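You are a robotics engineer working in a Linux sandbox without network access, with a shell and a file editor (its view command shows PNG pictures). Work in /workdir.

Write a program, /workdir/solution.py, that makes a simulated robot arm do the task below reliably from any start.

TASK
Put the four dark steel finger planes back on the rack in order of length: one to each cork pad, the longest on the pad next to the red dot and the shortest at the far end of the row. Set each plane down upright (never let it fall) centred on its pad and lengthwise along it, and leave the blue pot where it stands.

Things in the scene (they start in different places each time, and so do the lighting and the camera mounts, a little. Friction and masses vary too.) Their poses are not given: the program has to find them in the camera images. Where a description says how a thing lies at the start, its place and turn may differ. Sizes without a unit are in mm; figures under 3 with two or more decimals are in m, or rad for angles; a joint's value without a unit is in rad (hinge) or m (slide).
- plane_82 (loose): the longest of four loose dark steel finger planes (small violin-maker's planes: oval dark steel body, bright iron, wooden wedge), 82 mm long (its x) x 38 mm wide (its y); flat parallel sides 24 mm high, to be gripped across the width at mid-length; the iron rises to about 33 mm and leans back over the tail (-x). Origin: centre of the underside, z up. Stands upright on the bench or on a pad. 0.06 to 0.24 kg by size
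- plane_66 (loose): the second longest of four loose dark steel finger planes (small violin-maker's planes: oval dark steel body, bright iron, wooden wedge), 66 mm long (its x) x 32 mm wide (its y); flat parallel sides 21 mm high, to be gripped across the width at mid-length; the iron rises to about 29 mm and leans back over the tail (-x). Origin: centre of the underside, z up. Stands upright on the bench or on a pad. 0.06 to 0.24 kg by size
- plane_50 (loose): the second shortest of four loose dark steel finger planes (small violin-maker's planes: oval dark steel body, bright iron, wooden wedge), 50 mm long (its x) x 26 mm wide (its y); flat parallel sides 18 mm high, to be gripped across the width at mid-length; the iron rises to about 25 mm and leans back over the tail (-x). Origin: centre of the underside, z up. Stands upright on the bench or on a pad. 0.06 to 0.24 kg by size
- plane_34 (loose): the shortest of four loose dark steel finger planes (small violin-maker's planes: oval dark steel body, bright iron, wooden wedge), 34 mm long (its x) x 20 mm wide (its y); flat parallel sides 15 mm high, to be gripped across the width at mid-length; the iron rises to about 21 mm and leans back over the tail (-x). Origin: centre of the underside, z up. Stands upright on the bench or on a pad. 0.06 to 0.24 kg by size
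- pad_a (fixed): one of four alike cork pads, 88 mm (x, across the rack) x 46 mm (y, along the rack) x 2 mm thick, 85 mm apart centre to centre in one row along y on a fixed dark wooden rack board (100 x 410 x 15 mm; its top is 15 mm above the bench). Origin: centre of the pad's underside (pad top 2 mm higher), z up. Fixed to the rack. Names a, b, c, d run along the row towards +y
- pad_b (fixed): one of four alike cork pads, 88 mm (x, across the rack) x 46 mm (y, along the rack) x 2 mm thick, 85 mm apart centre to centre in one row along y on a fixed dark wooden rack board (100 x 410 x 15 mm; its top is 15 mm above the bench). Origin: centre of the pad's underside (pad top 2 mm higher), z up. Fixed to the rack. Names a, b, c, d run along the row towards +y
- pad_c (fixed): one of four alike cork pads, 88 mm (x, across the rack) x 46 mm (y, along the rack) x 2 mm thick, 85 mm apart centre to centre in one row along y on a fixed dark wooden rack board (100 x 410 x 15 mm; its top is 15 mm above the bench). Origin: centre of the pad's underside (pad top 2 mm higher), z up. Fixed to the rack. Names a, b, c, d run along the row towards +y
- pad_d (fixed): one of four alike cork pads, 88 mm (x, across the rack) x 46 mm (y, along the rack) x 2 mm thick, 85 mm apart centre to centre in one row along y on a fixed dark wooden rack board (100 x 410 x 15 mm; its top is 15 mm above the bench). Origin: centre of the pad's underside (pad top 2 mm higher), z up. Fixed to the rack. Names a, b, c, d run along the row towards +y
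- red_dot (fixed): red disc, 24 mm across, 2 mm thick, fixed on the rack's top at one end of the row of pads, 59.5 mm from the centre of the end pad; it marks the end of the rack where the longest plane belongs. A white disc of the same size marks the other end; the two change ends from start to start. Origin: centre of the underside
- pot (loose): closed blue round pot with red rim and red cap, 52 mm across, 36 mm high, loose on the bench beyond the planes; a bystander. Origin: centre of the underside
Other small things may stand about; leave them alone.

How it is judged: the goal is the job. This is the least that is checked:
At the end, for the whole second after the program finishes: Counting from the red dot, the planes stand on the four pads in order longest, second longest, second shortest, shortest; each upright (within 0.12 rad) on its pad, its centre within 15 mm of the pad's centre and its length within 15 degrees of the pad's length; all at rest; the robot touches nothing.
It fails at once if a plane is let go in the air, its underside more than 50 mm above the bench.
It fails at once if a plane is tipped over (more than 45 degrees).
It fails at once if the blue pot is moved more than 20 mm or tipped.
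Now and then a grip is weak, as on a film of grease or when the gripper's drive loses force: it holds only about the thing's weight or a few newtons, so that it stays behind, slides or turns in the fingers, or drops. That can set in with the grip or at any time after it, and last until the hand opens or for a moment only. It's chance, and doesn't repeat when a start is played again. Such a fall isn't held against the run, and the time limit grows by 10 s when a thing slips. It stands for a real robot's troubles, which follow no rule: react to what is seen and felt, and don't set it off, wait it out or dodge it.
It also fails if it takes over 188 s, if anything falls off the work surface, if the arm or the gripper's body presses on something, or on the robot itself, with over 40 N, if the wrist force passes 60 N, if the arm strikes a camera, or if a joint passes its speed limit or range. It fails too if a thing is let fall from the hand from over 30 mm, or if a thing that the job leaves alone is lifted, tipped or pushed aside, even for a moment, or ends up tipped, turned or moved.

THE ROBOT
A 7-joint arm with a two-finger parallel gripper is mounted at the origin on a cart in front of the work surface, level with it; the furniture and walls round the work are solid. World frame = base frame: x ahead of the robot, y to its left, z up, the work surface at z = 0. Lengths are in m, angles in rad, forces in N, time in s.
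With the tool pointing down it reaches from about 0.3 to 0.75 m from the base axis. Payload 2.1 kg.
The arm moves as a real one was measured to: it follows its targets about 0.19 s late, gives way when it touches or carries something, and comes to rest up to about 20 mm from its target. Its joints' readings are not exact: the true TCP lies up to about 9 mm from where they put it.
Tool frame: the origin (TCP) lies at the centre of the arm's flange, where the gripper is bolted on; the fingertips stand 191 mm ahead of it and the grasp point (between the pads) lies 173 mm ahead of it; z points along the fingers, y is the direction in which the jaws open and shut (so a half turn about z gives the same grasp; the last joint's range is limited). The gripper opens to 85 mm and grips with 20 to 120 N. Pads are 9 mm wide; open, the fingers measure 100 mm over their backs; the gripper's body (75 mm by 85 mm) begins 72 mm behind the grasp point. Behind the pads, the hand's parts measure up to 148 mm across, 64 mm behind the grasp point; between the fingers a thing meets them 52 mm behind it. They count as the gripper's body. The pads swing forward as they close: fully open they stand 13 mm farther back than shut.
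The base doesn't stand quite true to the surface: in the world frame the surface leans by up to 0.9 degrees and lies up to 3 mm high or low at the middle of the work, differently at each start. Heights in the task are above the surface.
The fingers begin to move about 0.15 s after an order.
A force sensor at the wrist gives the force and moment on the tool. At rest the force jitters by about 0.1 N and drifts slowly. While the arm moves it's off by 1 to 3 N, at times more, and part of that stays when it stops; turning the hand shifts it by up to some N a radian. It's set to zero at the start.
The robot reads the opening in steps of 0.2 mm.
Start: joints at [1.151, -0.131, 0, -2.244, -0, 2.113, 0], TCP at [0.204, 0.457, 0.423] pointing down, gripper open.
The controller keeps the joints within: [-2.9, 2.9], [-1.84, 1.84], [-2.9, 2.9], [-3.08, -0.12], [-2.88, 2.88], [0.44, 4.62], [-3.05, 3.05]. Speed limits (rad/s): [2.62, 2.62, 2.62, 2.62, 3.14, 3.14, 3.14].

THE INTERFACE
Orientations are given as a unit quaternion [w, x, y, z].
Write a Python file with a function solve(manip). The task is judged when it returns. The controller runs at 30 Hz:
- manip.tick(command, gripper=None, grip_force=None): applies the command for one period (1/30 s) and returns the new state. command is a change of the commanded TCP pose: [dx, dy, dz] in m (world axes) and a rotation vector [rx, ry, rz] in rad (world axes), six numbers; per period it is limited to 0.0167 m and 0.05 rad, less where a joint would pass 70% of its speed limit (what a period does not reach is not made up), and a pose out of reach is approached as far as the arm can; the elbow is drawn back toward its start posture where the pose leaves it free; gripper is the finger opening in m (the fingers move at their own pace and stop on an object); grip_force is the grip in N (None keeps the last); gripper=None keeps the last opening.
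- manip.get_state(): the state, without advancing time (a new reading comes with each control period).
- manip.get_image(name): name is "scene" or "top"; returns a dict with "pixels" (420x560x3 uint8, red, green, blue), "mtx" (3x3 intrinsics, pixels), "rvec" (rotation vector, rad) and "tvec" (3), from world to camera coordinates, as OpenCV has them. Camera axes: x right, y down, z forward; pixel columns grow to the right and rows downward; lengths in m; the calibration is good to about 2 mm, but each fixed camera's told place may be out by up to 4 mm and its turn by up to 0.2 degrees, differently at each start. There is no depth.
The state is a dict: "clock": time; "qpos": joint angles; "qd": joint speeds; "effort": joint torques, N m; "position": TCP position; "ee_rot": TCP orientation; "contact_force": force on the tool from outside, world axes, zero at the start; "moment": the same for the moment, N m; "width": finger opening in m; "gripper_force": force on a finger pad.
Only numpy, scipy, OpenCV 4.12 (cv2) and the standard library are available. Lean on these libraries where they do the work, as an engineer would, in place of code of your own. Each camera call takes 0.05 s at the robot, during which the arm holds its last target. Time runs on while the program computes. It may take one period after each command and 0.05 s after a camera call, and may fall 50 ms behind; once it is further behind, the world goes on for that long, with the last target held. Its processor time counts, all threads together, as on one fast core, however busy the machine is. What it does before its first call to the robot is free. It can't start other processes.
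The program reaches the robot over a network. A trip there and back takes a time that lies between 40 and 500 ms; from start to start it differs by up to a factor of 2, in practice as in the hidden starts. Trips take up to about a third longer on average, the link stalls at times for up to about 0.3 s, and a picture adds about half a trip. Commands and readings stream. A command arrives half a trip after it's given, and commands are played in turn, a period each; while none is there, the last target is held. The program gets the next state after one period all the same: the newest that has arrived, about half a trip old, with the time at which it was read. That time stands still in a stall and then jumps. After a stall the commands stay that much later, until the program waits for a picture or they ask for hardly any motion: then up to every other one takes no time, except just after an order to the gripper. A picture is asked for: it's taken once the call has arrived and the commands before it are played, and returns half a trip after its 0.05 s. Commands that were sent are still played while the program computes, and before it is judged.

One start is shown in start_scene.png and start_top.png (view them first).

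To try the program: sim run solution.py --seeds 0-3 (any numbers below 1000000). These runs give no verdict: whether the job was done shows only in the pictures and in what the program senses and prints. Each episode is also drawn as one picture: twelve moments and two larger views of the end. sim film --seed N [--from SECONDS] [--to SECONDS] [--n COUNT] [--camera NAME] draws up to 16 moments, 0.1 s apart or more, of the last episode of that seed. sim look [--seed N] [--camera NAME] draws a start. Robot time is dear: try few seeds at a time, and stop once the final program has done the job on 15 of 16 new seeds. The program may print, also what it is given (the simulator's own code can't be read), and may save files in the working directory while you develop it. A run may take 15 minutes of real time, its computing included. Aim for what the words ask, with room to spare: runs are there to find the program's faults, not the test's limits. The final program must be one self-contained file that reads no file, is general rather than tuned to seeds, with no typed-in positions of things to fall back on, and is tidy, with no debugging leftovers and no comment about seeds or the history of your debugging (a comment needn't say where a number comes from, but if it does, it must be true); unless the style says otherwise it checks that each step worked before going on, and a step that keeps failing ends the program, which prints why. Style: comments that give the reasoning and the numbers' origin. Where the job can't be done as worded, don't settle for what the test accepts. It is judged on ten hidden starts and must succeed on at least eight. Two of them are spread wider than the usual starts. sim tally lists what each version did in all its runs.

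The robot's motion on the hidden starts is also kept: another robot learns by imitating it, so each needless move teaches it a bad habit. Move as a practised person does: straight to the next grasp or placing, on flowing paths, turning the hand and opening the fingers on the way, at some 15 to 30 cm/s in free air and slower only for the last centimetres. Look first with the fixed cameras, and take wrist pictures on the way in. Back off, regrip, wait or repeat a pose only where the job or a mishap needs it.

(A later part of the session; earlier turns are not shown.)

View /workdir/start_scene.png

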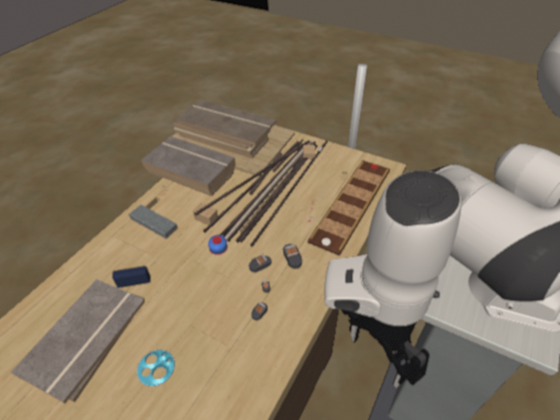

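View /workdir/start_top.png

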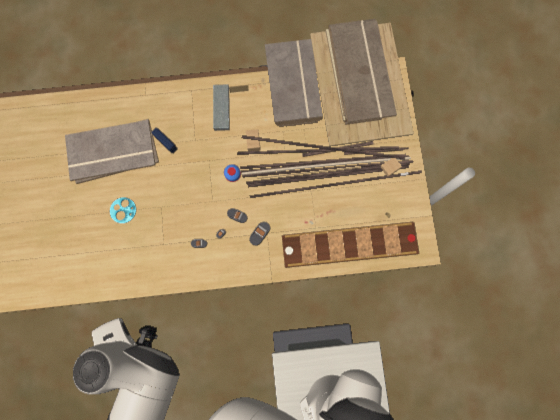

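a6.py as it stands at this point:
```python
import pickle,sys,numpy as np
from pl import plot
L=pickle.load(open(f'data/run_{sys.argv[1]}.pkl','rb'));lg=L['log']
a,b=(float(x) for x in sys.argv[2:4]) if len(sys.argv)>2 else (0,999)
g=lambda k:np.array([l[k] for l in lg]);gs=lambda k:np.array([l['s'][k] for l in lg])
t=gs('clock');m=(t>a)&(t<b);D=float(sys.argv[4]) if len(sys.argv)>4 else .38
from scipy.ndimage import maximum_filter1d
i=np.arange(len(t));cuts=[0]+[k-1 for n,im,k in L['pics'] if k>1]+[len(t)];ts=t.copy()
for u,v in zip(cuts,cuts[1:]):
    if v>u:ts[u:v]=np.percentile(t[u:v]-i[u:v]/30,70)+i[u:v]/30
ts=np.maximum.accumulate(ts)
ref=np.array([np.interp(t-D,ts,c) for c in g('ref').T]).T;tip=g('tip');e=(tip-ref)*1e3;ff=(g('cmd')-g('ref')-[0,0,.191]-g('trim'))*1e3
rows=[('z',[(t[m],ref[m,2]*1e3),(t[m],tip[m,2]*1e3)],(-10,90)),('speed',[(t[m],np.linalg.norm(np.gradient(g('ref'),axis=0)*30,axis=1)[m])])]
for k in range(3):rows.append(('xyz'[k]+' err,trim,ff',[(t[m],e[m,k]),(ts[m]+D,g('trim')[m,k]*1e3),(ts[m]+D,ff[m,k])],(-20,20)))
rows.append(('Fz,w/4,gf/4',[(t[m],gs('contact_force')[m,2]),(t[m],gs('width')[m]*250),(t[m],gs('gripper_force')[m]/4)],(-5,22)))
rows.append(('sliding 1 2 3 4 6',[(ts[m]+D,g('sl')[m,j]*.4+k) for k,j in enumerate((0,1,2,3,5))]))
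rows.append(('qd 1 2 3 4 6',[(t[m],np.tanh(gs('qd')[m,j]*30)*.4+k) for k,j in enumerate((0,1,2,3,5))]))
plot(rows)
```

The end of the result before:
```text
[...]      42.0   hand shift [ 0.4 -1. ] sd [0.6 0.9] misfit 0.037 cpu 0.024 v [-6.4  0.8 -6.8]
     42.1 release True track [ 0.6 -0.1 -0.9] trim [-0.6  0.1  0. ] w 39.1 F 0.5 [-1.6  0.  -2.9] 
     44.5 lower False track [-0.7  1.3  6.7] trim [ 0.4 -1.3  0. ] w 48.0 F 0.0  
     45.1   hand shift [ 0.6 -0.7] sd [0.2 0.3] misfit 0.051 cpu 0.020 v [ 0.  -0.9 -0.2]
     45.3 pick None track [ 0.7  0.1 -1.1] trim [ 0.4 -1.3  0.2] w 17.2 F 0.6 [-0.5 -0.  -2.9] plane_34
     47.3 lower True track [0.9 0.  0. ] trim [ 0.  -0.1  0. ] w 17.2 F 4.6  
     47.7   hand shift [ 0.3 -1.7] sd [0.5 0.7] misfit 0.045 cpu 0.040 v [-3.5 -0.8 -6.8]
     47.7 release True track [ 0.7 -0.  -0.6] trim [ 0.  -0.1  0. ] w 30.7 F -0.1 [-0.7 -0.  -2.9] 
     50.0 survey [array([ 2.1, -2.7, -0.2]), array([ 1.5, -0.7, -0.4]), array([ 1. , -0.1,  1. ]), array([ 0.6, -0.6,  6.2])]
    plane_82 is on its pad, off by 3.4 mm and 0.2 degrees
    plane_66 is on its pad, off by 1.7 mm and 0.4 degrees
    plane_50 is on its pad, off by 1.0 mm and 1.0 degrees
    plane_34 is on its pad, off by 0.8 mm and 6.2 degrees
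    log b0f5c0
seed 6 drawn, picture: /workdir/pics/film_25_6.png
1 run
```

```bash
cd /workdir; python3 a6.py e3583c 20 30; cp m.png m1.png; sim film --seed 129 --from 17.5 --to 25 --n 12; sim film --seed 129 --from 17.5 --to 18.5 --n 2 --camera top; ls -t pics | head -3; python3 - <<'E'
import pickle,cv2,numpy as np,solution as S
o=[]
for k in ('b0f5c0','5b4217','e3583c'):
    L=pickle.load(open(f'data/run_{k}.pkl','rb'));T=[p[1] for p in L['pics'] if p[0]=='top'];r=S.Rack(S.Camera(T[0],.62));c=S.Camera(T[-1],.62)
    a,b=np.mgrid[.07:-.07:-.0003,.22:-.22:-.0003];P=np.stack([a,b,0*a+.012],-1)@S.turn_z(r.yaw).T+np.mean(r.pads,0)
    o.append(cv2.remap(T[-1]['pixels'][...,::-1],c.project(P).astype('f'),None,cv2.INTER_CUBIC))
cv2.imwrite('m.png',np.vstack(o))
E
```

View /workdir/m1.png

View /workdir/m.png

```text
picture: /workdir/pics/part_1_129.png
picture: /workdir/pics/part_2_129.png
part_2_129.png
part_1_129.png
film_25_6.png
```

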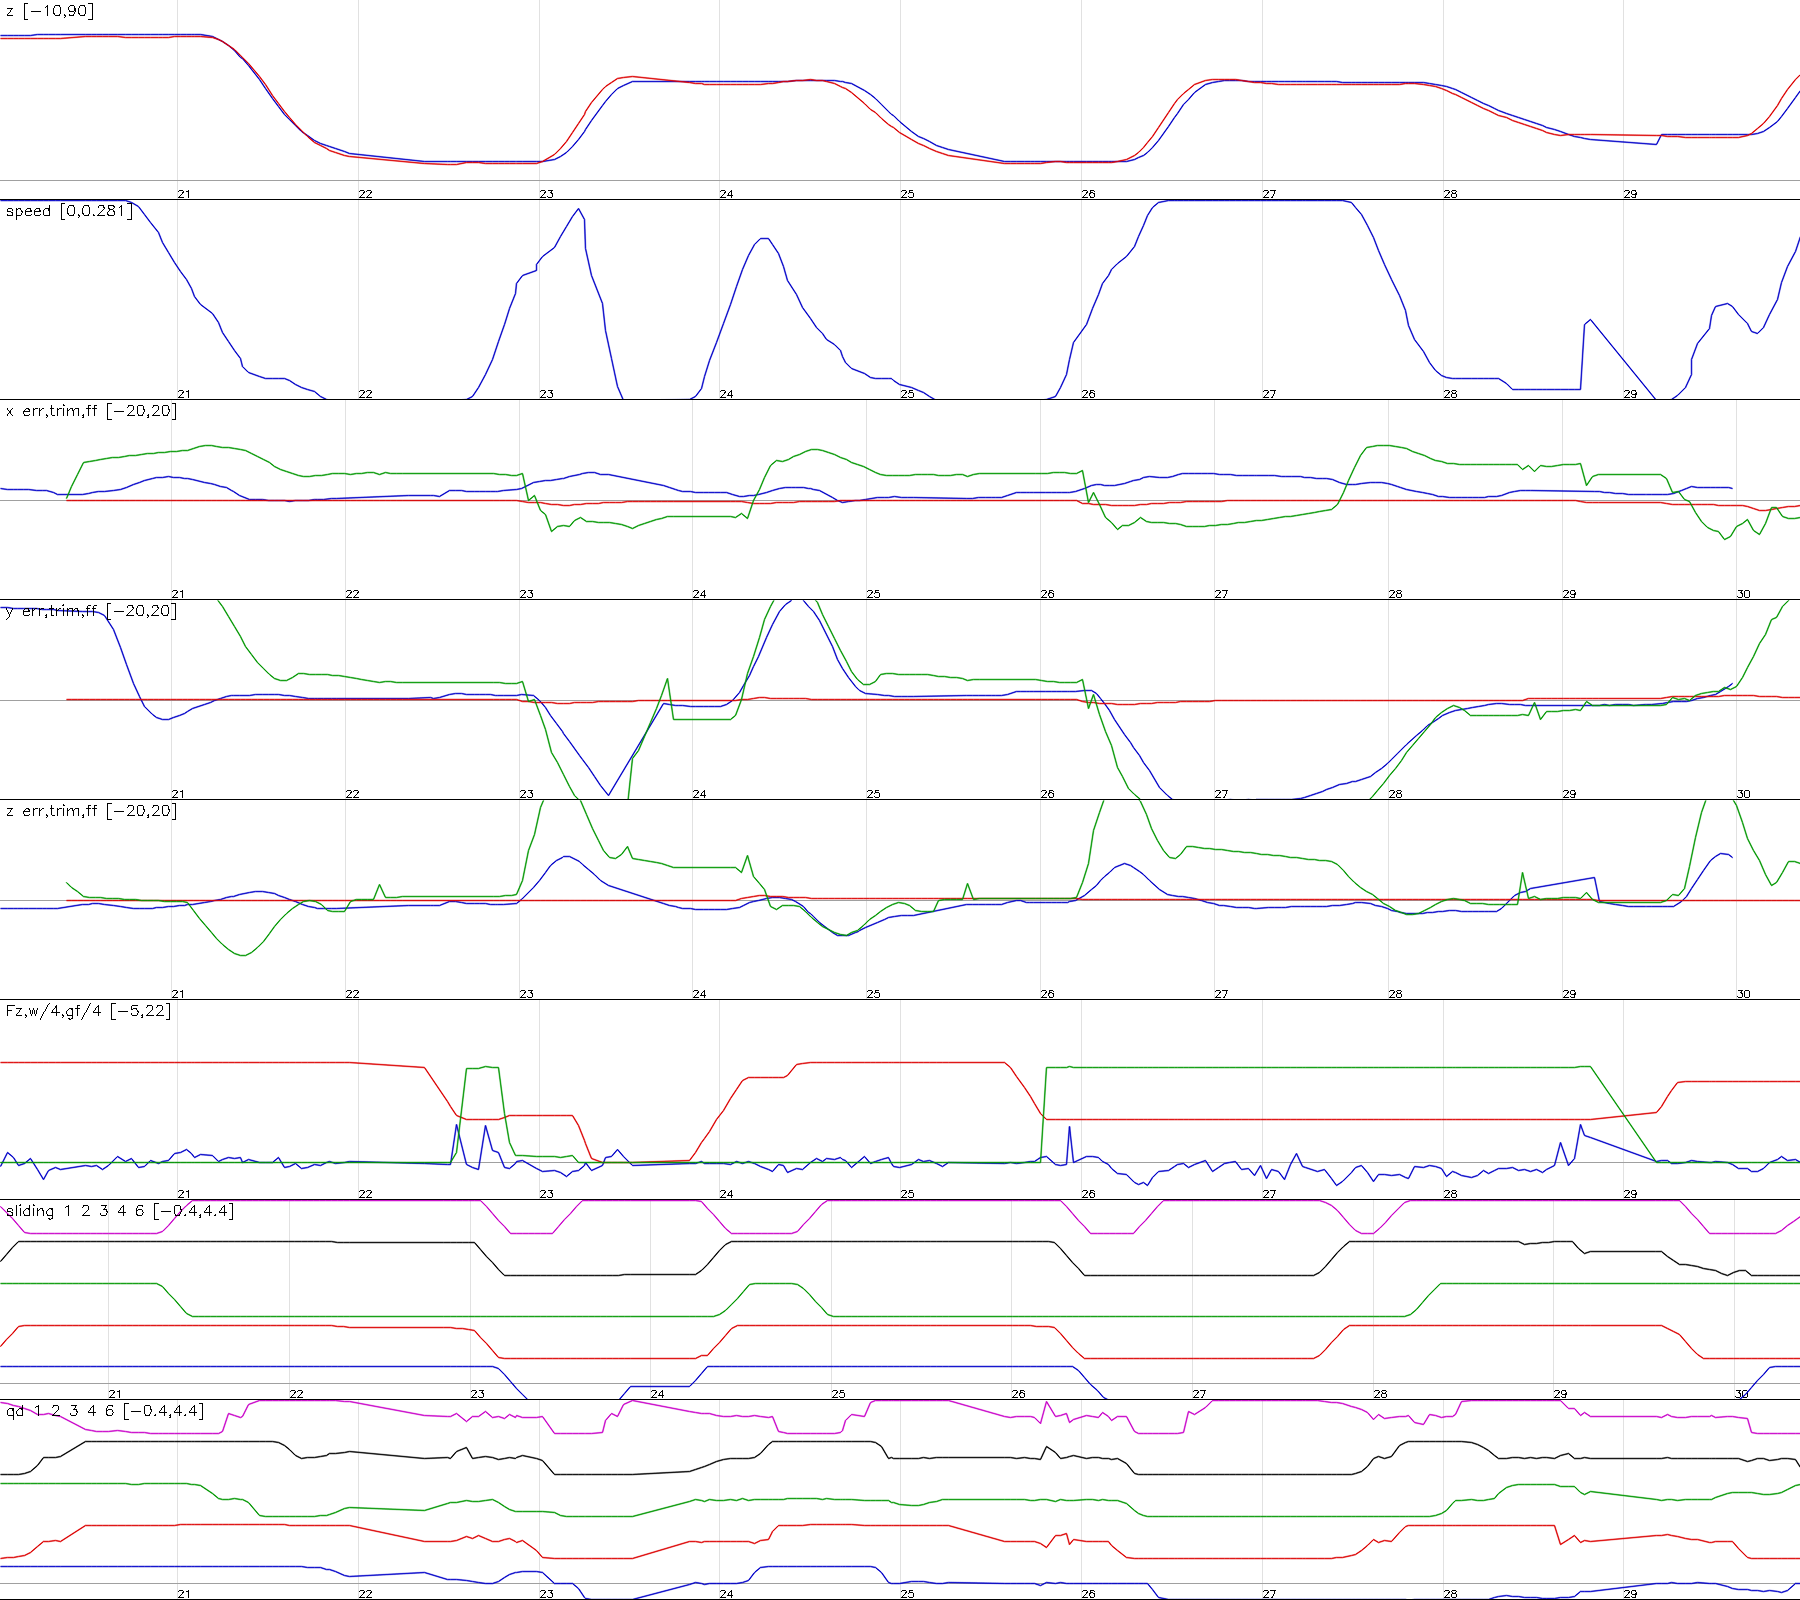

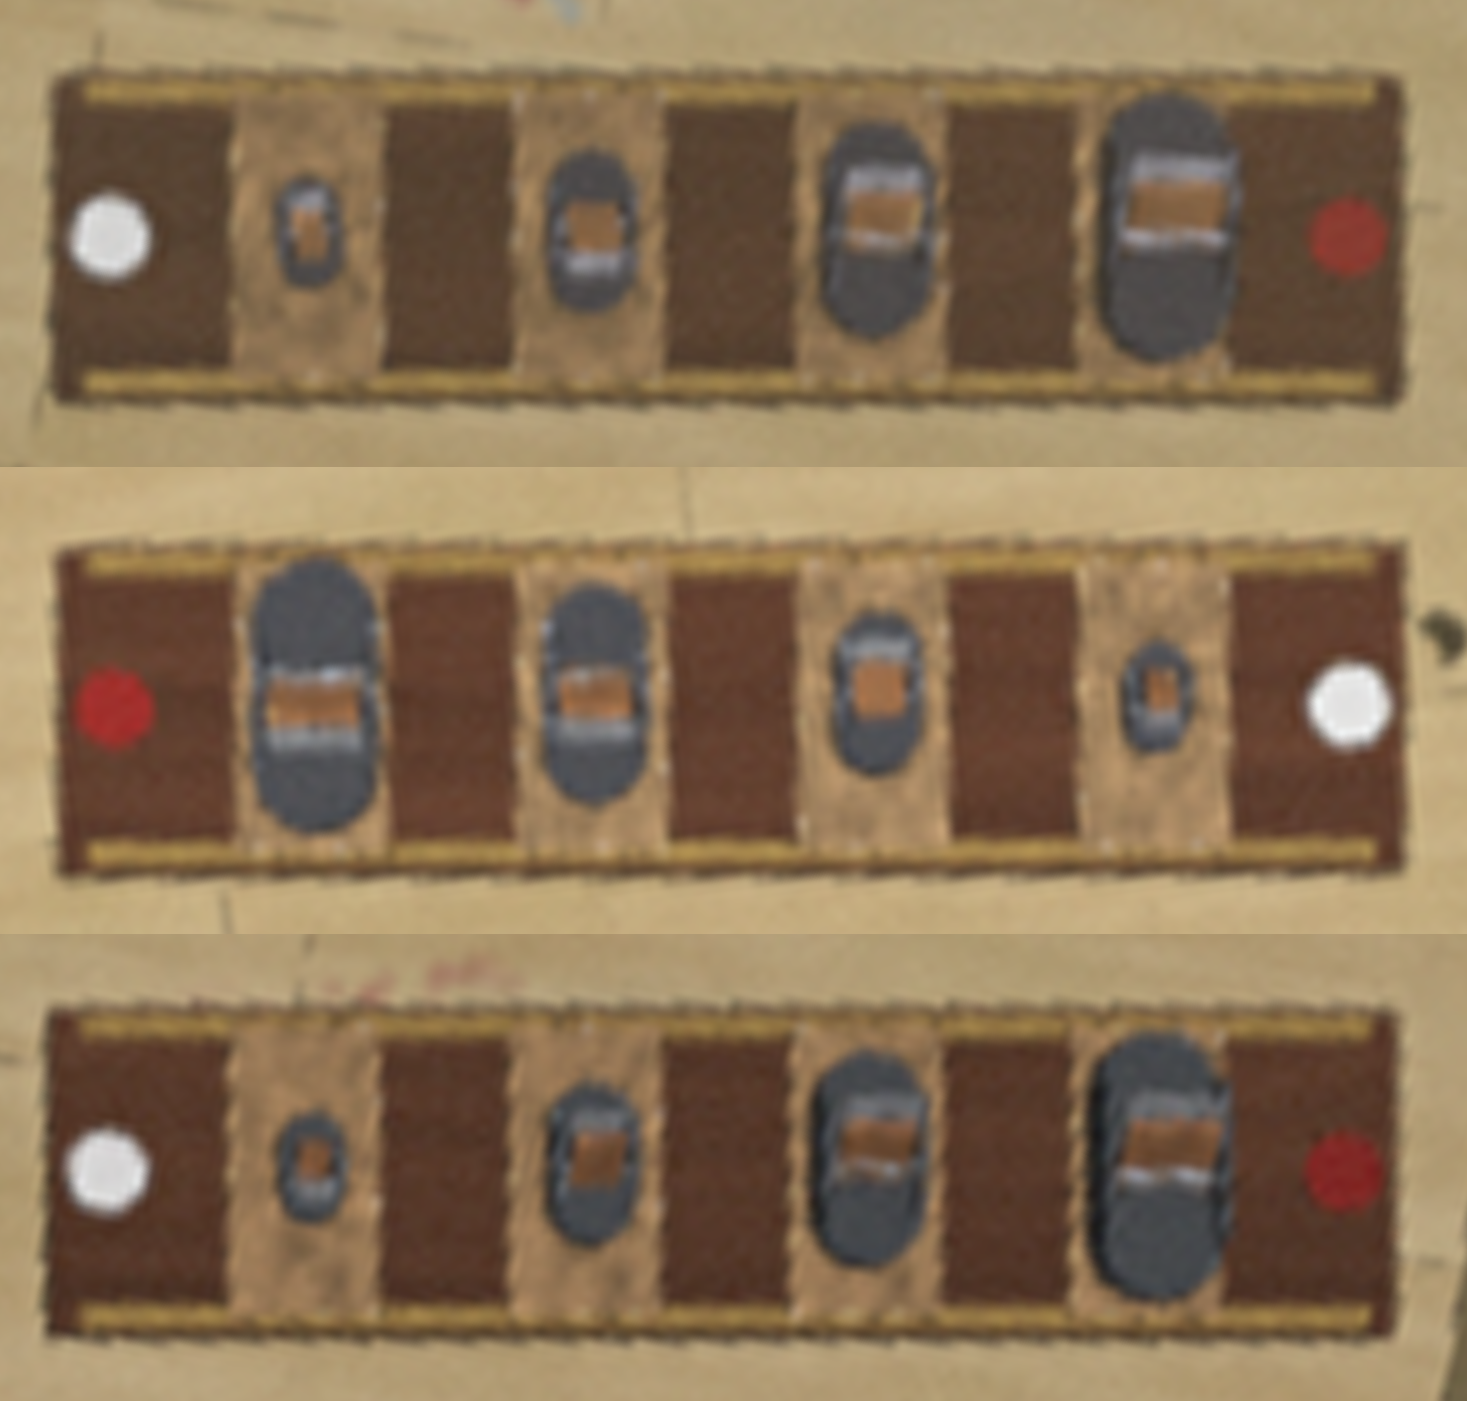

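View /workdir/pics/part_2_129.png

View /workdir/pics/part_1_129.png

```bash
cd /workdir; sed -n '/^# -* arm/,$p' solution.py; awk 'length>100' solution.py | wc -l
```

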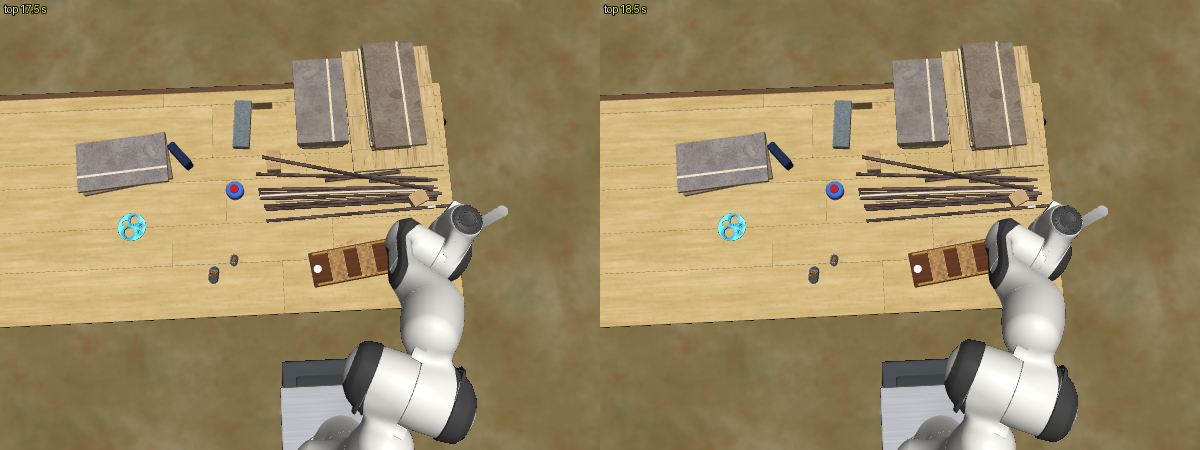

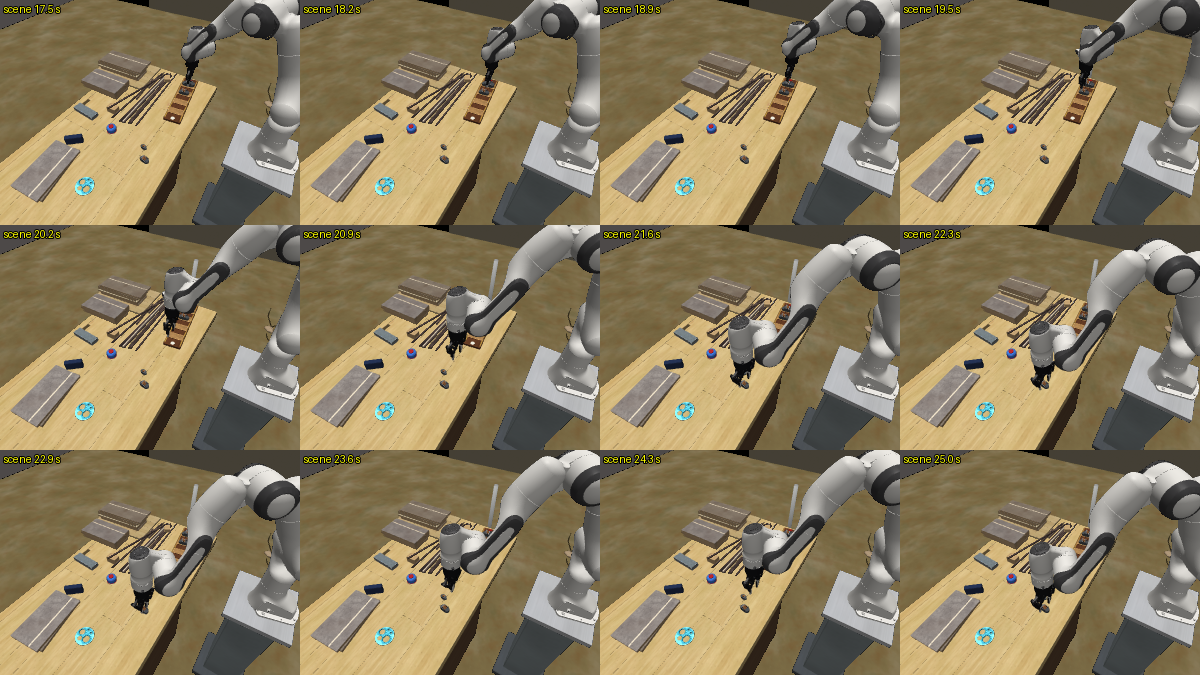

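```text
# ----------------------------------------------------------------------- arm
DT = 1 / 30
# Modified Denavit-Hartenberg parameters (a, d, alpha) of the Franka arm; they reproduce the
# flange pose that the robot reports.
LINKS = [(0, 0.333, 0), (0, 0, -np.pi / 2), (0, 0.316, np.pi / 2), (0.0825, 0, np.pi / 2),
         (-0.0825, 0.384, -np.pi / 2), (0, 0, np.pi / 2), (0.088, 0.107, np.pi / 2)]
# The arm acts as springs and dampers, at the flange and in the joints, that pull its mass against
# dry friction and 2 N more weight than the controller allows for. The values match the torques
# and the lag in logged moves.
FLANGE_STIFFNESS = np.array([400.0, 400, 400, 15, 15, 15])
FLANGE_DAMPING = np.array([37.0, 37, 37, 2, 2, 2])
JOINT_STIFFNESS = np.diag([40.0, 30, 50, 25, 35, 25, 10])
JOINT_DAMPING = np.diag([4.0, 6, 5, 5, 3, 2, 1])
FLANGE_MASS, ELBOW_MASS, JOINT_INERTIA = 3.8, 6.7, 0.07
FRICTION = np.array([0.75, 1.1, 0.55, 0.9, 0.6, 0.65, 0.5])
EXTRA_WEIGHT = 2.3
ELBOW_RETURN = 0.025                     # per period, as the controller draws joint 3 back
SPEED_LIMITS = np.array([2.62] * 4 + [3.14] * 3)
LAG = 0.1                                # s, damping over stiffness

CRUISE, CLIMB, TURN_RATE = 0.28, 0.20, 1.1     # m/s across, m/s up and down, rad/s
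CREEP = 0.03                             # m/s: a touch is heard of so late that this adds 10 N
GRIP_FORCE = 50.0                        # 20 times the heaviest plane's weight
TOUCH_FORCE = 3.0                        # creeping, the vertical force wanders by under 1 N
BUMP_FORCE = 10.0                        # at speed it is off by up to 3 N


def kinematics(q):
    """The flange's position, rotation and Jacobian, and the Jacobian of the elbow's position."""
    pose, axes, origins = np.eye(4), [], []
    for (a, d, alpha), angle in zip(LINKS, q):
        c, s, ca, sa = np.cos(angle), np.sin(angle), np.cos(alpha), np.sin(alpha)
        pose = pose @ np.array([[c, -s, 0, a], [s * ca, c * ca, -sa, -d * sa],
                                [s * sa, c * sa, ca, d * ca], [0, 0, 0, 1]])
        axes.append(pose[:3, 2])
        origins.append(pose[:3, 3])
    linear = np.cross(axes, pose[:3, 3] - np.array(origins))
    elbow = np.cross(axes, origins[3] - np.array(origins)).T * (np.arange(7) < 3)
    return pose[:3, 3], pose[:3, :3], np.vstack([linear.T, np.transpose(axes)]), elbow


def tip_kinematics(q):
    """The tip's position, and the Jacobian of that position."""
    flange, rotation, jacobian, _ = kinematics(q)
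    tool = TOOL_LENGTH * rotation[:, 2]
    return flange + tool, jacobian[:3] + np.cross(jacobian[3:].T, tool).T


def joints_toward(q, tip, yaw, elbow_return):
    """One Newton step toward a pose with the tool pointing down."""
    flange, rotation, jacobian, _ = kinematics(q)
    error = np.r_[tip + TOOL_LENGTH * UP - flange,
                  Rotation.from_matrix(turn_z(yaw) @ FLIP @ rotation.T).as_rotvec()]
    pull = -elbow_return * q[2] * np.eye(7)[2]
    return q + pull + np.linalg.pinv(jacobian, 0.02) @ (error - jacobian @ pull)


def smoothstep(x):
    x = np.clip(x, 0, 1)
    return x * x * (3 - 2 * x)


def progress(cruise_time, ramp):
    """From 0 to 1, a value per period: speeding up, cruising and slowing down smoothly."""
    duration = cruise_time + ramp
    ramp = min(ramp, duration / 2)
    t = (np.arange(round(duration / DT)) + 0.5) * DT
    distance = np.cumsum(smoothstep(t / ramp) * smoothstep((t[-1] + DT / 2 - t) / ramp))
    return distance / distance[-1]


def plan_path(start, goal, turn, obstacles, radius, headroom, end_speed):
    """An arch from start to goal for something of that radius: up, across and down overlap as far
    as the obstacles (points at their top height) allow. It ends moving down at end_speed.

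    Returns the points, the share of the turn made at each, and the period at which the way
    across is a tenth done."""
    across = progress(max(level(goal - start) / CRUISE, abs(turn) / TURN_RATE),
                      np.interp(level(goal - start), [0.01, 0.15], [0.35, 0.6]))
    track = start[:2] + across[:, None] * (goal - start)[:2]
    ground = np.max((cdist(track, obstacles[:, :2]) < radius) * obstacles[:, 2], axis=1)
    # Within 3 mm of either end the move is as good as vertical, and may be among the obstacles.
    away = (level(track - start[:2]) > 0.003) & (level(track - goal[:2]) > 0.003)
    summit = max(start[2], goal[2] + 0.4 * end_speed, np.max(away * (ground + headroom)))
    needed = away * (ground + 0.6 * headroom) - ~away * 1.0
    up = progress((summit - start[2]) / CLIMB, 0.4) * (summit - start[2])
    # From high up, the way down takes as long as the way across: one slanting sweep.
    slant = len(across) * DT - 0.5 if start[2] > goal[2] + 0.08 else 0.0
    down = progress(max((summit - goal[2]) / CLIMB, slant), 0.5)
    creep = end_speed * DT * np.cumsum(smoothstep(np.linspace(0, 1, len(down))))
    down = down * (summit - goal[2] - creep[-1]) + creep

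    periods = np.arange(len(across))
    set_off = max(0, np.max(np.searchsorted(start[2] + up, needed) - periods))
    may_sink = np.searchsorted(down, summit - needed)
    sink = max(np.max(set_off + periods - may_sink), set_off + len(across) - len(down),
               len(up) - 4 if up[-1] > 0.001 else 0)

    def timed(values, begin):
        return np.interp(np.arange(sink + len(down)) - begin, np.arange(len(values)), values, left=0)

    share = timed(across, set_off)
    points = start + share[:, None] * (goal - start)
    points[:, 2] = start[2] + timed(up, 0) - timed(down, sink)
    return points, share, int(np.argmax(share > 0.1))


def stretch(q, speed, acceleration, sliding, payload):
    """How far the flange's target must be ahead (shift, rotation vector) for the arm to move so."""
    _, _, jacobian, elbow = kinematics(q)
    stiffness = jacobian.T * FLANGE_STIFFNESS @ jacobian + JOINT_STIFFNESS
    damping = jacobian.T * FLANGE_DAMPING @ jacobian + JOINT_DAMPING
    inertia = (FLANGE_MASS * jacobian[:3].T @ jacobian[:3] + ELBOW_MASS * elbow.T @ elbow
               + JOINT_INERTIA * np.eye(7))
    torque = (inertia @ acceleration + damping @ speed + FRICTION * sliding
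              + jacobian[2] * (EXTRA_WEIGHT + payload))
    return jacobian @ np.linalg.solve(stiffness, torque)


class Arm:
    """Leads the tip, pointing down, along a reference given in the frame of the arm's readings."""

    def __init__(self, manip):
        self.manip = manip
        self.delay = 0                   # periods from a command to the reading that shows it
        self.forces = deque([0.0], maxlen=30)
        self.read(manip.get_state())
        self.reference, self.velocity = self.tip.copy(), np.zeros(3)
        self.yaw = np.arctan2(self.frame[1, 0], self.frame[0, 0])
        self.q = joints_toward(np.array(self.state["qpos"]), self.reference, self.yaw, 0.0)
        self.joint_speed = np.zeros(7)
        self.sliding = np.zeros(7)       # which way each joint last went, from -1 to 1
        self.trim = np.zeros(3)          # feedback, on top of what is fed forward
        self.history = deque(maxlen=60)
        self.payload = 0.0
        self.least_width = 0.0           # a smaller opening means that the load has slipped
        # The arm starts sagging about 2 mm under its target.
        self.sent_position = np.array(self.state["position"]) + 0.002 * UP
        self.sent_rotation = Rotation.from_matrix(turn_z(self.yaw) @ FLIP)

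    def read(self, state):
        self.state = state
        self.tip, jacobian = tip_kinematics(state["qpos"])
        self.tip_velocity = jacobian @ state["qd"]
        self.frame = Rotation.from_quat(state["ee_rot"], scalar_first=True).as_matrix() @ FLIP
        self.width = state["width"]
        self.forces.append(state["contact_force"][2])

    def picture(self, name):
        shot = self.manip.get_image(name)
        self.read(self.manip.get_state())
        # Once a picture is back, the readings have caught up with all that was sent.
        self.history.extend(list(self.history)[-1:] * self.delay)
        return shot

    def joints_at(self, tip, yaw):
        """The joints with which the arm will stand at a pose."""
        q = self.q
        for share in np.minimum(np.arange(1, 7) / 4, 1):
            q = joints_toward(q, self.reference + share * (tip - self.reference),
                              self.yaw + share * (yaw - self.yaw), 0.3)
        return q

    def update_trim(self):
        """Feedback on the axes along which the reference has been still since before the newest
        reading. The reading is compared with the trim that was in force then, not with the
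        present one, so the network's delay does not make it overshoot."""
        if level(self.velocity) > 0.1:   # what held in one place says little about the next
            self.trim = 0.9 * self.trim
        recent = list(self.history)[-self.delay - 6:]
        touching = self.forces[-1] > np.median(self.forces) + TOUCH_FORCE
        moving = np.ptp([reference for reference, _ in recent], axis=0)
        if len(recent) < self.delay + 6 or touching or level(moving) > 0.004:
            return
        reference, trim = recent[4]
        error = reference - self.tip - LAG * self.tip_velocity
        # Under 1.5 mm, chasing the error would only set the joints hunting.
        active = np.array([level(error) > 0.0015] * 2 + [moving[2] < 0.001 and abs(error[2]) > 0.0015])
        wanted = np.clip(trim + error, -0.012, 0.012)
        self.trim = self.trim + 0.12 * active * (wanted - self.trim)

    def step(self, tip=None, yaw=None, opening=None):
        """Move the reference to a pose, by default the same one, and run one period."""
        tip = self.reference if tip is None else np.array(tip)
        yaw = self.yaw if yaw is None else yaw
        # The command is for the pose of a period ago, where speed and acceleration are now known.
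        q = joints_toward(self.q, tip + self.trim, yaw, ELBOW_RETURN)
        speed = (q - self.q) / DT
        # A joint's friction swings round within 4 mrad of a reversal, and in 5 periods at least.
        self.sliding = np.clip(self.sliding + np.clip((q - self.q) / 0.002, -0.4, 0.4), -1, 1)
        ahead = stretch(self.q, (speed + self.joint_speed) / 2, (speed - self.joint_speed) / DT,
                        self.sliding, self.payload)
        position = self.reference + self.trim + TOOL_LENGTH * UP + ahead[:3]
        rotation = Rotation.from_rotvec(ahead[3:]) * Rotation.from_matrix(turn_z(self.yaw) @ FLIP)
        self.history.append((self.reference, self.trim.copy()))
        self.velocity = (tip - self.reference) / DT
        self.reference, self.yaw, self.q, self.joint_speed = tip, yaw, q, speed
        self.update_trim()

        # Stay inside the controller's limits per period, as what it cuts off would be lost.
        shift = position - self.sent_position
        shift *= 0.015 / max(np.linalg.norm(shift), 0.015)
        turn = (rotation * self.sent_rotation.inv()).as_rotvec()
        turn *= 0.045 / max(np.linalg.norm(turn), 0.045)
        self.sent_position = self.sent_position + shift
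        self.sent_rotation = Rotation.from_rotvec(turn) * self.sent_rotation
        self.read(self.manip.tick(np.r_[shift, turn], gripper=opening,
                                  grip_force=None if opening is None else GRIP_FORCE))
        if self.width < self.least_width:
            self.least_width = 0.0
            self.brake()
            raise Mishap("it slipped in the fingers")

    def brake(self):
        velocity = self.velocity
        for share in np.linspace(0.85, 0, 7):
            self.step(self.reference + velocity * share * DT)

    def wait(self, condition, seconds):
        """Hold still until a condition is met; returns whether it was."""
        for _ in range(self.delay + round(seconds / DT)):
            if condition():
                return True
            self.step()
        return condition()

    def follow(self, points, yaws, opening=None, open_at=0):
        """Run along a path given per period, and order an opening at one of its points."""
        # Near full reach the joints move fast. The controller drops what would take over 70% of
        # a speed limit, so slow the path to about half.
        q, slowing = self.q, 1.0
        for point, yaw in zip(points[4::5], yaws[4::5]):
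            q, before = joints_toward(q, point, yaw, 5 * ELBOW_RETURN), q
            slowing = max(slowing, np.max(np.abs(q - before) / (5 * DT) / (0.52 * SPEED_LIMITS)))
        times = np.linspace(0, len(points) - 1, round(len(points) * slowing))
        path = make_interp_spline(np.arange(len(points)), np.c_[points, yaws], k=3)(times)
        for i, (*point, yaw) in enumerate(path):
            self.step(point, yaw, opening if i == int(open_at * slowing) else None)
            # The first readings still show the press on what the hand has just left.
            if i > self.delay + 6 and self.forces[-1] > BUMP_FORCE:
                self.yield_to_contact()
                raise Mishap("the hand came down on something")

    def shift(self, goal, seconds):
        """A short straight move."""
        points = self.reference + progress(0, seconds)[:, None] * (goal - self.reference)
        self.follow(points, [self.yaw] * len(points))

    def lower(self, expected, lowest):
        """Creep down until something is touched or the tip rests at the height lowest; below the
        height expected, at half the speed. Returns whether something was touched."""
        resting = np.median(self.forces)
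        patience = self.delay + 30       # periods at the bottom, for the readings and the trim
        while patience:
            if (min(list(self.forces)[-2:]) > resting + TOUCH_FORCE
                    and self.tip_velocity[2] > -CREEP / 3):
                self.yield_to_contact()
                return True
            left = self.reference[2] - lowest
            if left < 1e-6:
                patience -= 1
                if self.tip[2] + LAG * self.tip_velocity[2] < lowest + 0.002:
                    break
            speed = min(CREEP if self.reference[2] > expected else CREEP / 2, 0.008 + 6 * left)
            speed = min(speed, 0.008 - self.velocity[2])
            self.step(self.reference - UP * min(speed * DT, left))
        return False

    def yield_to_contact(self):
        """The reference has run on below the contact; put it back there, which ends the press."""
        self.reference = np.r_[self.reference[:2], self.tip[2]]
        self.velocity, self.trim[2] = np.zeros(3), 0.0
        self.q = joints_toward(self.q, self.reference + self.trim, self.yaw, 0.0)
        self.joint_speed = np.zeros(7)


class HandEye:
    """Kalman filter for the offset from the tip's reading to its place in the cameras' frame.

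    The unknowns are an error in each joint's reading, and a shift and a turn between the base
    and that frame. Their spreads follow from the task's bounds: 9 mm at the flange, 4 mm and 0.2
< truncated lines 282-386 >
...ra and learn from it; returns whether it was seen as
        expected. An order just given to the fingers is too slow to show in the picture."""
        arm, opening = self.arm, self.arm.width
        self.scene.load(arm.picture("scene"))
        tip = self.tip()
        shift, covariance, grip, misfit = self.scene.fit_hand(
            tip, arm.frame, opening, self.held, self.grip, self.others(self.held))
        # One view cannot tell a level shift from a change of height along the line of sight.
        ray = tip - self.scene.centre()
        rows = np.c_[np.eye(2), -ray[:2] / ray[2]]
        # The model is good to 1 mm, and the reading is up to 0.2 s younger than the picture.
        noise = covariance + np.eye(2) * (0.001 ** 2 + np.sum((0.2 * arm.tip_velocity) ** 2))
        # Good fits were measured to have misfits of up to 0.13.
        seen = misfit < 0.25 and self.hand_eye.observe(arm.state["qpos"], rows, shift, noise)
        if seen and self.held:
            self.grip[0] = grip[0]       # its height is better known by touch
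        return seen

    def learn_height(self, height):
        """The hand is touching, and its tip should then be at this height."""
        return self.hand_eye.observe(self.arm.state["qpos"], UP[None],
                                     np.array([height - self.tip()[2]]), np.eye(1) * 0.001 ** 2)

    def survey(self, headroom=HEADROOM):
        """Draw the hand back from the work and find all the planes anew."""
        self.travel(LOOKOUT, self.arm.yaw, headroom=headroom)
        self.top.load(self.arm.picture("top"))
        search_planes(self.top, self.rack, self.planes)
        self.refine_planes()

    # ---- planning
    def obstacles(self, without):
        return np.vstack([self.clutter, rim_points(self.rack.outline, PAD_TOP)]
                         + [plane.rim() for plane in self.others(without)])

    def errors(self, plane):
        return level(plane.position - plane.pad), abs(fold(plane.yaw - self.rack.yaw))

    def seated(self, plane):
        return np.all(np.less(self.errors(plane), SEATED))

    def finger_room(self, plane):
        """The gap to leave between each finger and the plane, and the least room that this
        leaves on either side of a finger. 14 mm is plenty; neighbours may allow less."""
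        points = (self.obstacles(plane) - plane.position) @ turn_z(plane.yaw)
        points = np.abs(points[points[:, 2] > GRIP_HEIGHT])
        gaps = np.arange(0.004, 0.0141, 0.001)
        beside = points[:, 1] - (plane.width / 2 + gaps[:, None] + FINGER_THICKNESS)
        outer = np.hypot(np.maximum(points[:, 0] - 0.007, 0), np.maximum(beside, 0)).min(axis=1)
        room = np.minimum(gaps, outer)
        # With no room at all, as after a fall against the rack, at least keep clear of the plane.
        return gaps[room.argmax()] if room.max() > 0.002 else 0.010, room.max()

    def pad_is_free(self, plane):
        """Whether there is space on its pad for the plane and the fingers beside it."""
        rims = np.vstack([other.rim() for other in self.others(plane)])
        points = np.abs((rims - plane.pad) @ turn_z(self.rack.yaw))
        return not np.any((points[:, 0] < plane.length / 2 + 0.006)
                          & (points[:, 1] < plane.width / 2 + 0.022))

    def free_spot(self, plane):
        """The nearest clear piece of bench, to put a plane that is in another's way."""
        wood = self.top.rectify(self.top.empty, GRID_X, GRID_Y, 0.0) > 0.75
        space = cv2.distanceTransform(wood.astype(np.uint8), cv2.DIST_L2, 3) * CELL
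        rows, columns = np.nonzero(space[::4, ::4] > plane.length / 2 + 0.01)
        spots = np.c_[GRID_X[4 * rows], GRID_Y[4 * columns]]
        spots = spots[(level(spots) > 0.4) & (level(spots) < 0.7) & (spots[:, 1] > plane.position[1])]
        spots = spots[cdist(spots, self.obstacles(plane)[:, :2]).min(axis=1) > 0.07]
        if not len(spots):
            raise Failure(f"there is no room to put {plane.name} out of the way")
        return np.r_[spots[level(spots - plane.position[:2]).argmin()], 0.0]

    def next_move(self, waiting):
        """Which plane to move, and where to. Far pads come first, so that nothing is carried over
        a plane already set down; but a plane that is hemmed in waits for its neighbour to go."""
        ready = [plane for plane in waiting if self.pad_is_free(plane)]
        if not ready:
            plane = max(waiting, key=lambda p: self.rack.depth(p.position))
            return plane, self.free_spot(plane)
        enough = 0.006 + self.hand_eye.doubt(self.arm.q)[1]
        plane = max(ready, key=lambda p: (min(self.finger_room(p)[1], enough, 0.011),
                                          level(p.pad - self.source)))
        return plane, plane.pad

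    # ---- moving
    def reading_for(self, tip, yaw):
        """What the arm must read for its tip to be at a place, and the doubts about that."""
        q = self.arm.joints_at(tip, yaw)
        return tip - self.hand_eye.offset(q), *self.hand_eye.doubt(q)

    def travel(self, tip, yaw, opening=None, end_speed=0.0, headroom=HEADROOM):
        """Arch over everything in the way, turning the hand and setting the fingers on the go."""
        arm = self.arm
        start_offset = self.hand_eye.offset(arm.q)
        goal_offset = tip - self.reading_for(tip, yaw)[0]
        obstacles = self.obstacles(self.held)
        if self.held:
            radius = max(self.held.length / 2, self.held.width / 2 + FINGER_THICKNESS)
            headroom -= self.grip[2]
        else:
            radius = max(arm.width, opening or 0) / 2 + FINGER_THICKNESS
        points, share, under_way = plan_path(arm.reference + start_offset, tip, yaw - arm.yaw,
                                             obstacles, radius + 0.01, headroom, end_speed)
        points -= start_offset + share[:, None] * (goal_offset - start_offset)
        arm.follow(points, arm.yaw + share * (yaw - arm.yaw), opening, under_way)

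    def reach_for(self, plane, opening):
        """Bring the open fingers down on either side of the plane's middle."""
        arm, floor = self.arm, plane.position[2]
        # Of the two ways round, take the one with less turning from here and on to the rack.
        # The bounds keep the last joint well inside its range.
        middle = np.clip((arm.yaw + self.rack.yaw) / 2, -0.1, 0.5)
        yaw = middle + fold(plane.yaw - middle)
        goal = plane.position + GRIP_HEIGHT * UP

        _, level_doubt, height_doubt = self.reading_for(goal, yaw)
        headroom = HEADROOM
        if level_doubt > 0.004:          # too much for the gaps beside the fingers: look first
            self.travel(plane.position + UP * (plane.height + 0.008 + 2 * height_doubt), yaw, opening)
            if not self.look_at_hand():
                print(f"{plane.name}: the fingers were not seen clearly on the way in")
            height_doubt = self.reading_for(goal, yaw)[2]
            headroom = 0.006             # what is left to go across is a few millimetres
        self.travel(goal + UP * (0.004 + 2 * height_doubt), yaw, opening, CREEP, headroom)

        # While the bench's height is in doubt, feel for it: the flat sides may be only 15 mm high.
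        height = self.reading_for(goal, yaw)[0][2]
        feel = GRIP_HEIGHT + swing(opening) + 4 * height_doubt if height_doubt > 0.003 else 0.0
        if arm.lower(height - feel / 2, height - feel):
            on_floor = self.learn_height(floor - swing(arm.width))
            ends = self.tip()[2] + swing(arm.width)
            # A plane that has fallen against the rack may be gripped with a finger on the board.
            on_board = ends < PAD_TOP + 0.003 and self.rack.depth(goal) > -opening / 2 - 0.01
            if not on_floor and not on_board and ends > floor + plane.side - 0.005:
                self.look_at_hand()
                raise Mishap(f"a finger met something {(ends - floor) * 1000:.0f} mm up")
            goal[2] = max(goal[2], ends + 0.002)     # the fingers swing down as they close
            arm.shift(self.reading_for(goal, yaw)[0], 0.35)
        elif feel:
            raise Mishap("the fingers did not reach the bench")
        arm.wait(lambda: np.linalg.norm(arm.tip - arm.reference) < 0.0045, 1.0)
        if np.linalg.norm(arm.tip - arm.reference) > 0.008:
            raise Mishap("the hand did not get to the grasp")

    def pick(self, plane):
        arm = self.arm
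        opening = plane.width + 2 * self.finger_room(plane)[0]
        self.reach_for(plane, opening)
        # A picture costs no time while the fingers close, and shows where along the plane they are.
        arm.step(opening=0.0)
        self.look_at_hand()
        firm = arm.wait(lambda: arm.width < plane.width + 0.002
                        and arm.state["gripper_force"] > GRIP_FORCE / 4, 0.4)
        if not firm or arm.width < plane.width - 0.006:      # a good grip reads 2 to 4 mm narrow
            felt = f"{arm.width * 1000:.0f} mm with {arm.state['gripper_force']:.0f} N"
            self.open_fingers(opening)
            raise Mishap(f"the fingers closed to {felt}")
        self.held = plane
        self.grip = (plane.position - self.tip()) @ arm.frame * [1, 0, 1]    # the jaws centre it
        arm.least_width = plane.width - 0.0065
        arm.payload = 9.81 * np.interp(plane.length, [0.034, 0.082], [0.06, 0.24])   # task's masses

    def set_down(self, spot, caution):
        """Carry the held plane to a spot and lower it until it stands, keeping higher by caution."""
        arm, yaw = self.arm, self.rack.yaw

        def goal():
            return spot - turn_z(yaw) @ self.grip

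        def land():
            """Returns how far off centre the plane has come down."""
            reading, _, doubt = self.reading_for(goal(), yaw)
            if not arm.lower(reading[2] - 0.002, reading[2] - 0.012 - 4 * doubt):
                raise Mishap("it met nothing where it should stand")
            if not self.learn_height(goal()[2]):     # then it has slid or turned in the fingers
                self.grip[2] = spot[2] - self.tip()[2]
            return level(goal() - self.tip())

        # Unnoticed, it can slide down by nearly the height of its sides; leave room for that.
        headroom = max(HEADROOM, self.held.side + 0.002) + caution
        _, level_doubt, height_doubt = self.reading_for(goal(), yaw)
        above = UP * (0.005 + 2 * height_doubt + caution)
        if level_doubt > 0.003:
            self.travel(goal() + above, yaw, headroom=headroom)
            if not self.look_at_hand():
                print(f"{self.held.name}: not seen clearly over its place")
            arm.shift(self.reading_for(goal() + above * 0.7, yaw)[0], 0.35)
        else:
            self.travel(goal() + above, yaw, end_speed=CREEP, headroom=headroom)
        # Only the touch tells how far along the camera's line of sight the hand is.
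        if land() > 0.005:
            arm.shift(arm.reference + 0.005 * UP, 0.3)
            arm.shift(np.r_[self.reading_for(goal(), yaw)[0][:2], arm.reference[2]], 0.35)
            land()

    def release(self):
        """Let go of a plane that stands. The picture, taken while the fingers get going, shows
        where it has come to be; returns whether it was seen there."""
        arm, plane = self.arm, self.held
        opening = plane.width + 0.018
        arm.least_width, arm.payload = 0.0, 0.0
        arm.step(opening=opening)
        seen = self.look_at_hand()
        plane.position = self.tip() + arm.frame @ self.grip
        plane.position[2], plane.yaw = self.rack.floor(plane.position), arm.yaw
        self.held = None
        self.open_fingers(opening)
        return seen

    def open_fingers(self, opening):
        self.arm.step(opening=opening)
        if not self.arm.wait(lambda: self.arm.width > opening - 0.008, 1.5):
            raise Failure("the fingers do not open")

    # ---- the job, and what to do about mishaps
    @staticmethod
    def count(plane, mishap):
        plane.mishaps += 1
        print(f"{plane.name}: {mishap}")
        if plane.mishaps > MAX_MISHAPS:
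            raise Failure(f"{plane.name} went wrong {plane.mishaps} times, last because {mishap}")

    def move(self, plane, spot):
        """Pick a plane and set it down. It must never be let go in the air, so as long as it is
        in the fingers, a bump or a slip is answered by carrying on from higher up."""
        arm, caution = self.arm, 0.0
        self.pick(plane)
        while True:
            try:
                if caution:
                    arm.shift(arm.reference + 0.015 * UP, 0.4)
                self.set_down(spot, caution)
                break
            except Mishap as mishap:
                if arm.width < 0.45 * plane.width:   # narrower than any part of it
                    raise Mishap("it is no longer in the fingers") from mishap
                self.count(plane, mishap)
                arm.least_width = arm.width - 0.004
                caution += 0.015
        if not self.release():
            print(f"{plane.name}: not seen clearly as it was let go")
            self.survey()

    def find_again(self, plane):
        """After a mishap. A plane that stayed behind is often in the scene camera's view from
        where the hand is; otherwise the hand has to make way for the top camera."""
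        arm = self.arm
        self.held, arm.payload, arm.least_width = None, 0.0, 0.0
        arm.step(opening=max(arm.width, plane.width + 0.02))
        self.scene.load(arm.picture("scene"))
        position, yaw, misfit = self.scene.fit_plane(plane, self.others(plane))
        if misfit < 0.05:
            plane.position, plane.yaw = position, yaw
        else:
            self.survey(headroom=0.06)   # the plane may be anywhere under the hand

    def run(self):
        while True:
            while waiting := [plane for plane in self.planes if not self.seated(plane)]:
                plane, spot = self.next_move(waiting)
                try:
                    self.move(plane, spot)
                    if spot is plane.pad and not self.seated(plane):
                        self.count(plane, "it stands off its pad's centre")
                except Mishap as mishap:
                    self.count(plane, mishap)
                    self.find_again(plane)
            self.survey()
            astray = [plane for plane in self.planes if not self.seated(plane)]
            if not astray:
                return
            for plane in astray:
                self.count(plane, "it is not seen square on its pad")


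def solve(manip):
    try:
        job = Job(manip)
        job.run()
    except (Failure, Mishap) as reason:
        print(f"Stopped: {reason}")
        return
    for plane in job.planes:
        distance, angle = job.errors(plane)
        print(f"{plane.name} is on its pad, off by {distance * 1000:.1f} mm "
              f"and {np.degrees(angle):.1f} degrees")
10
```

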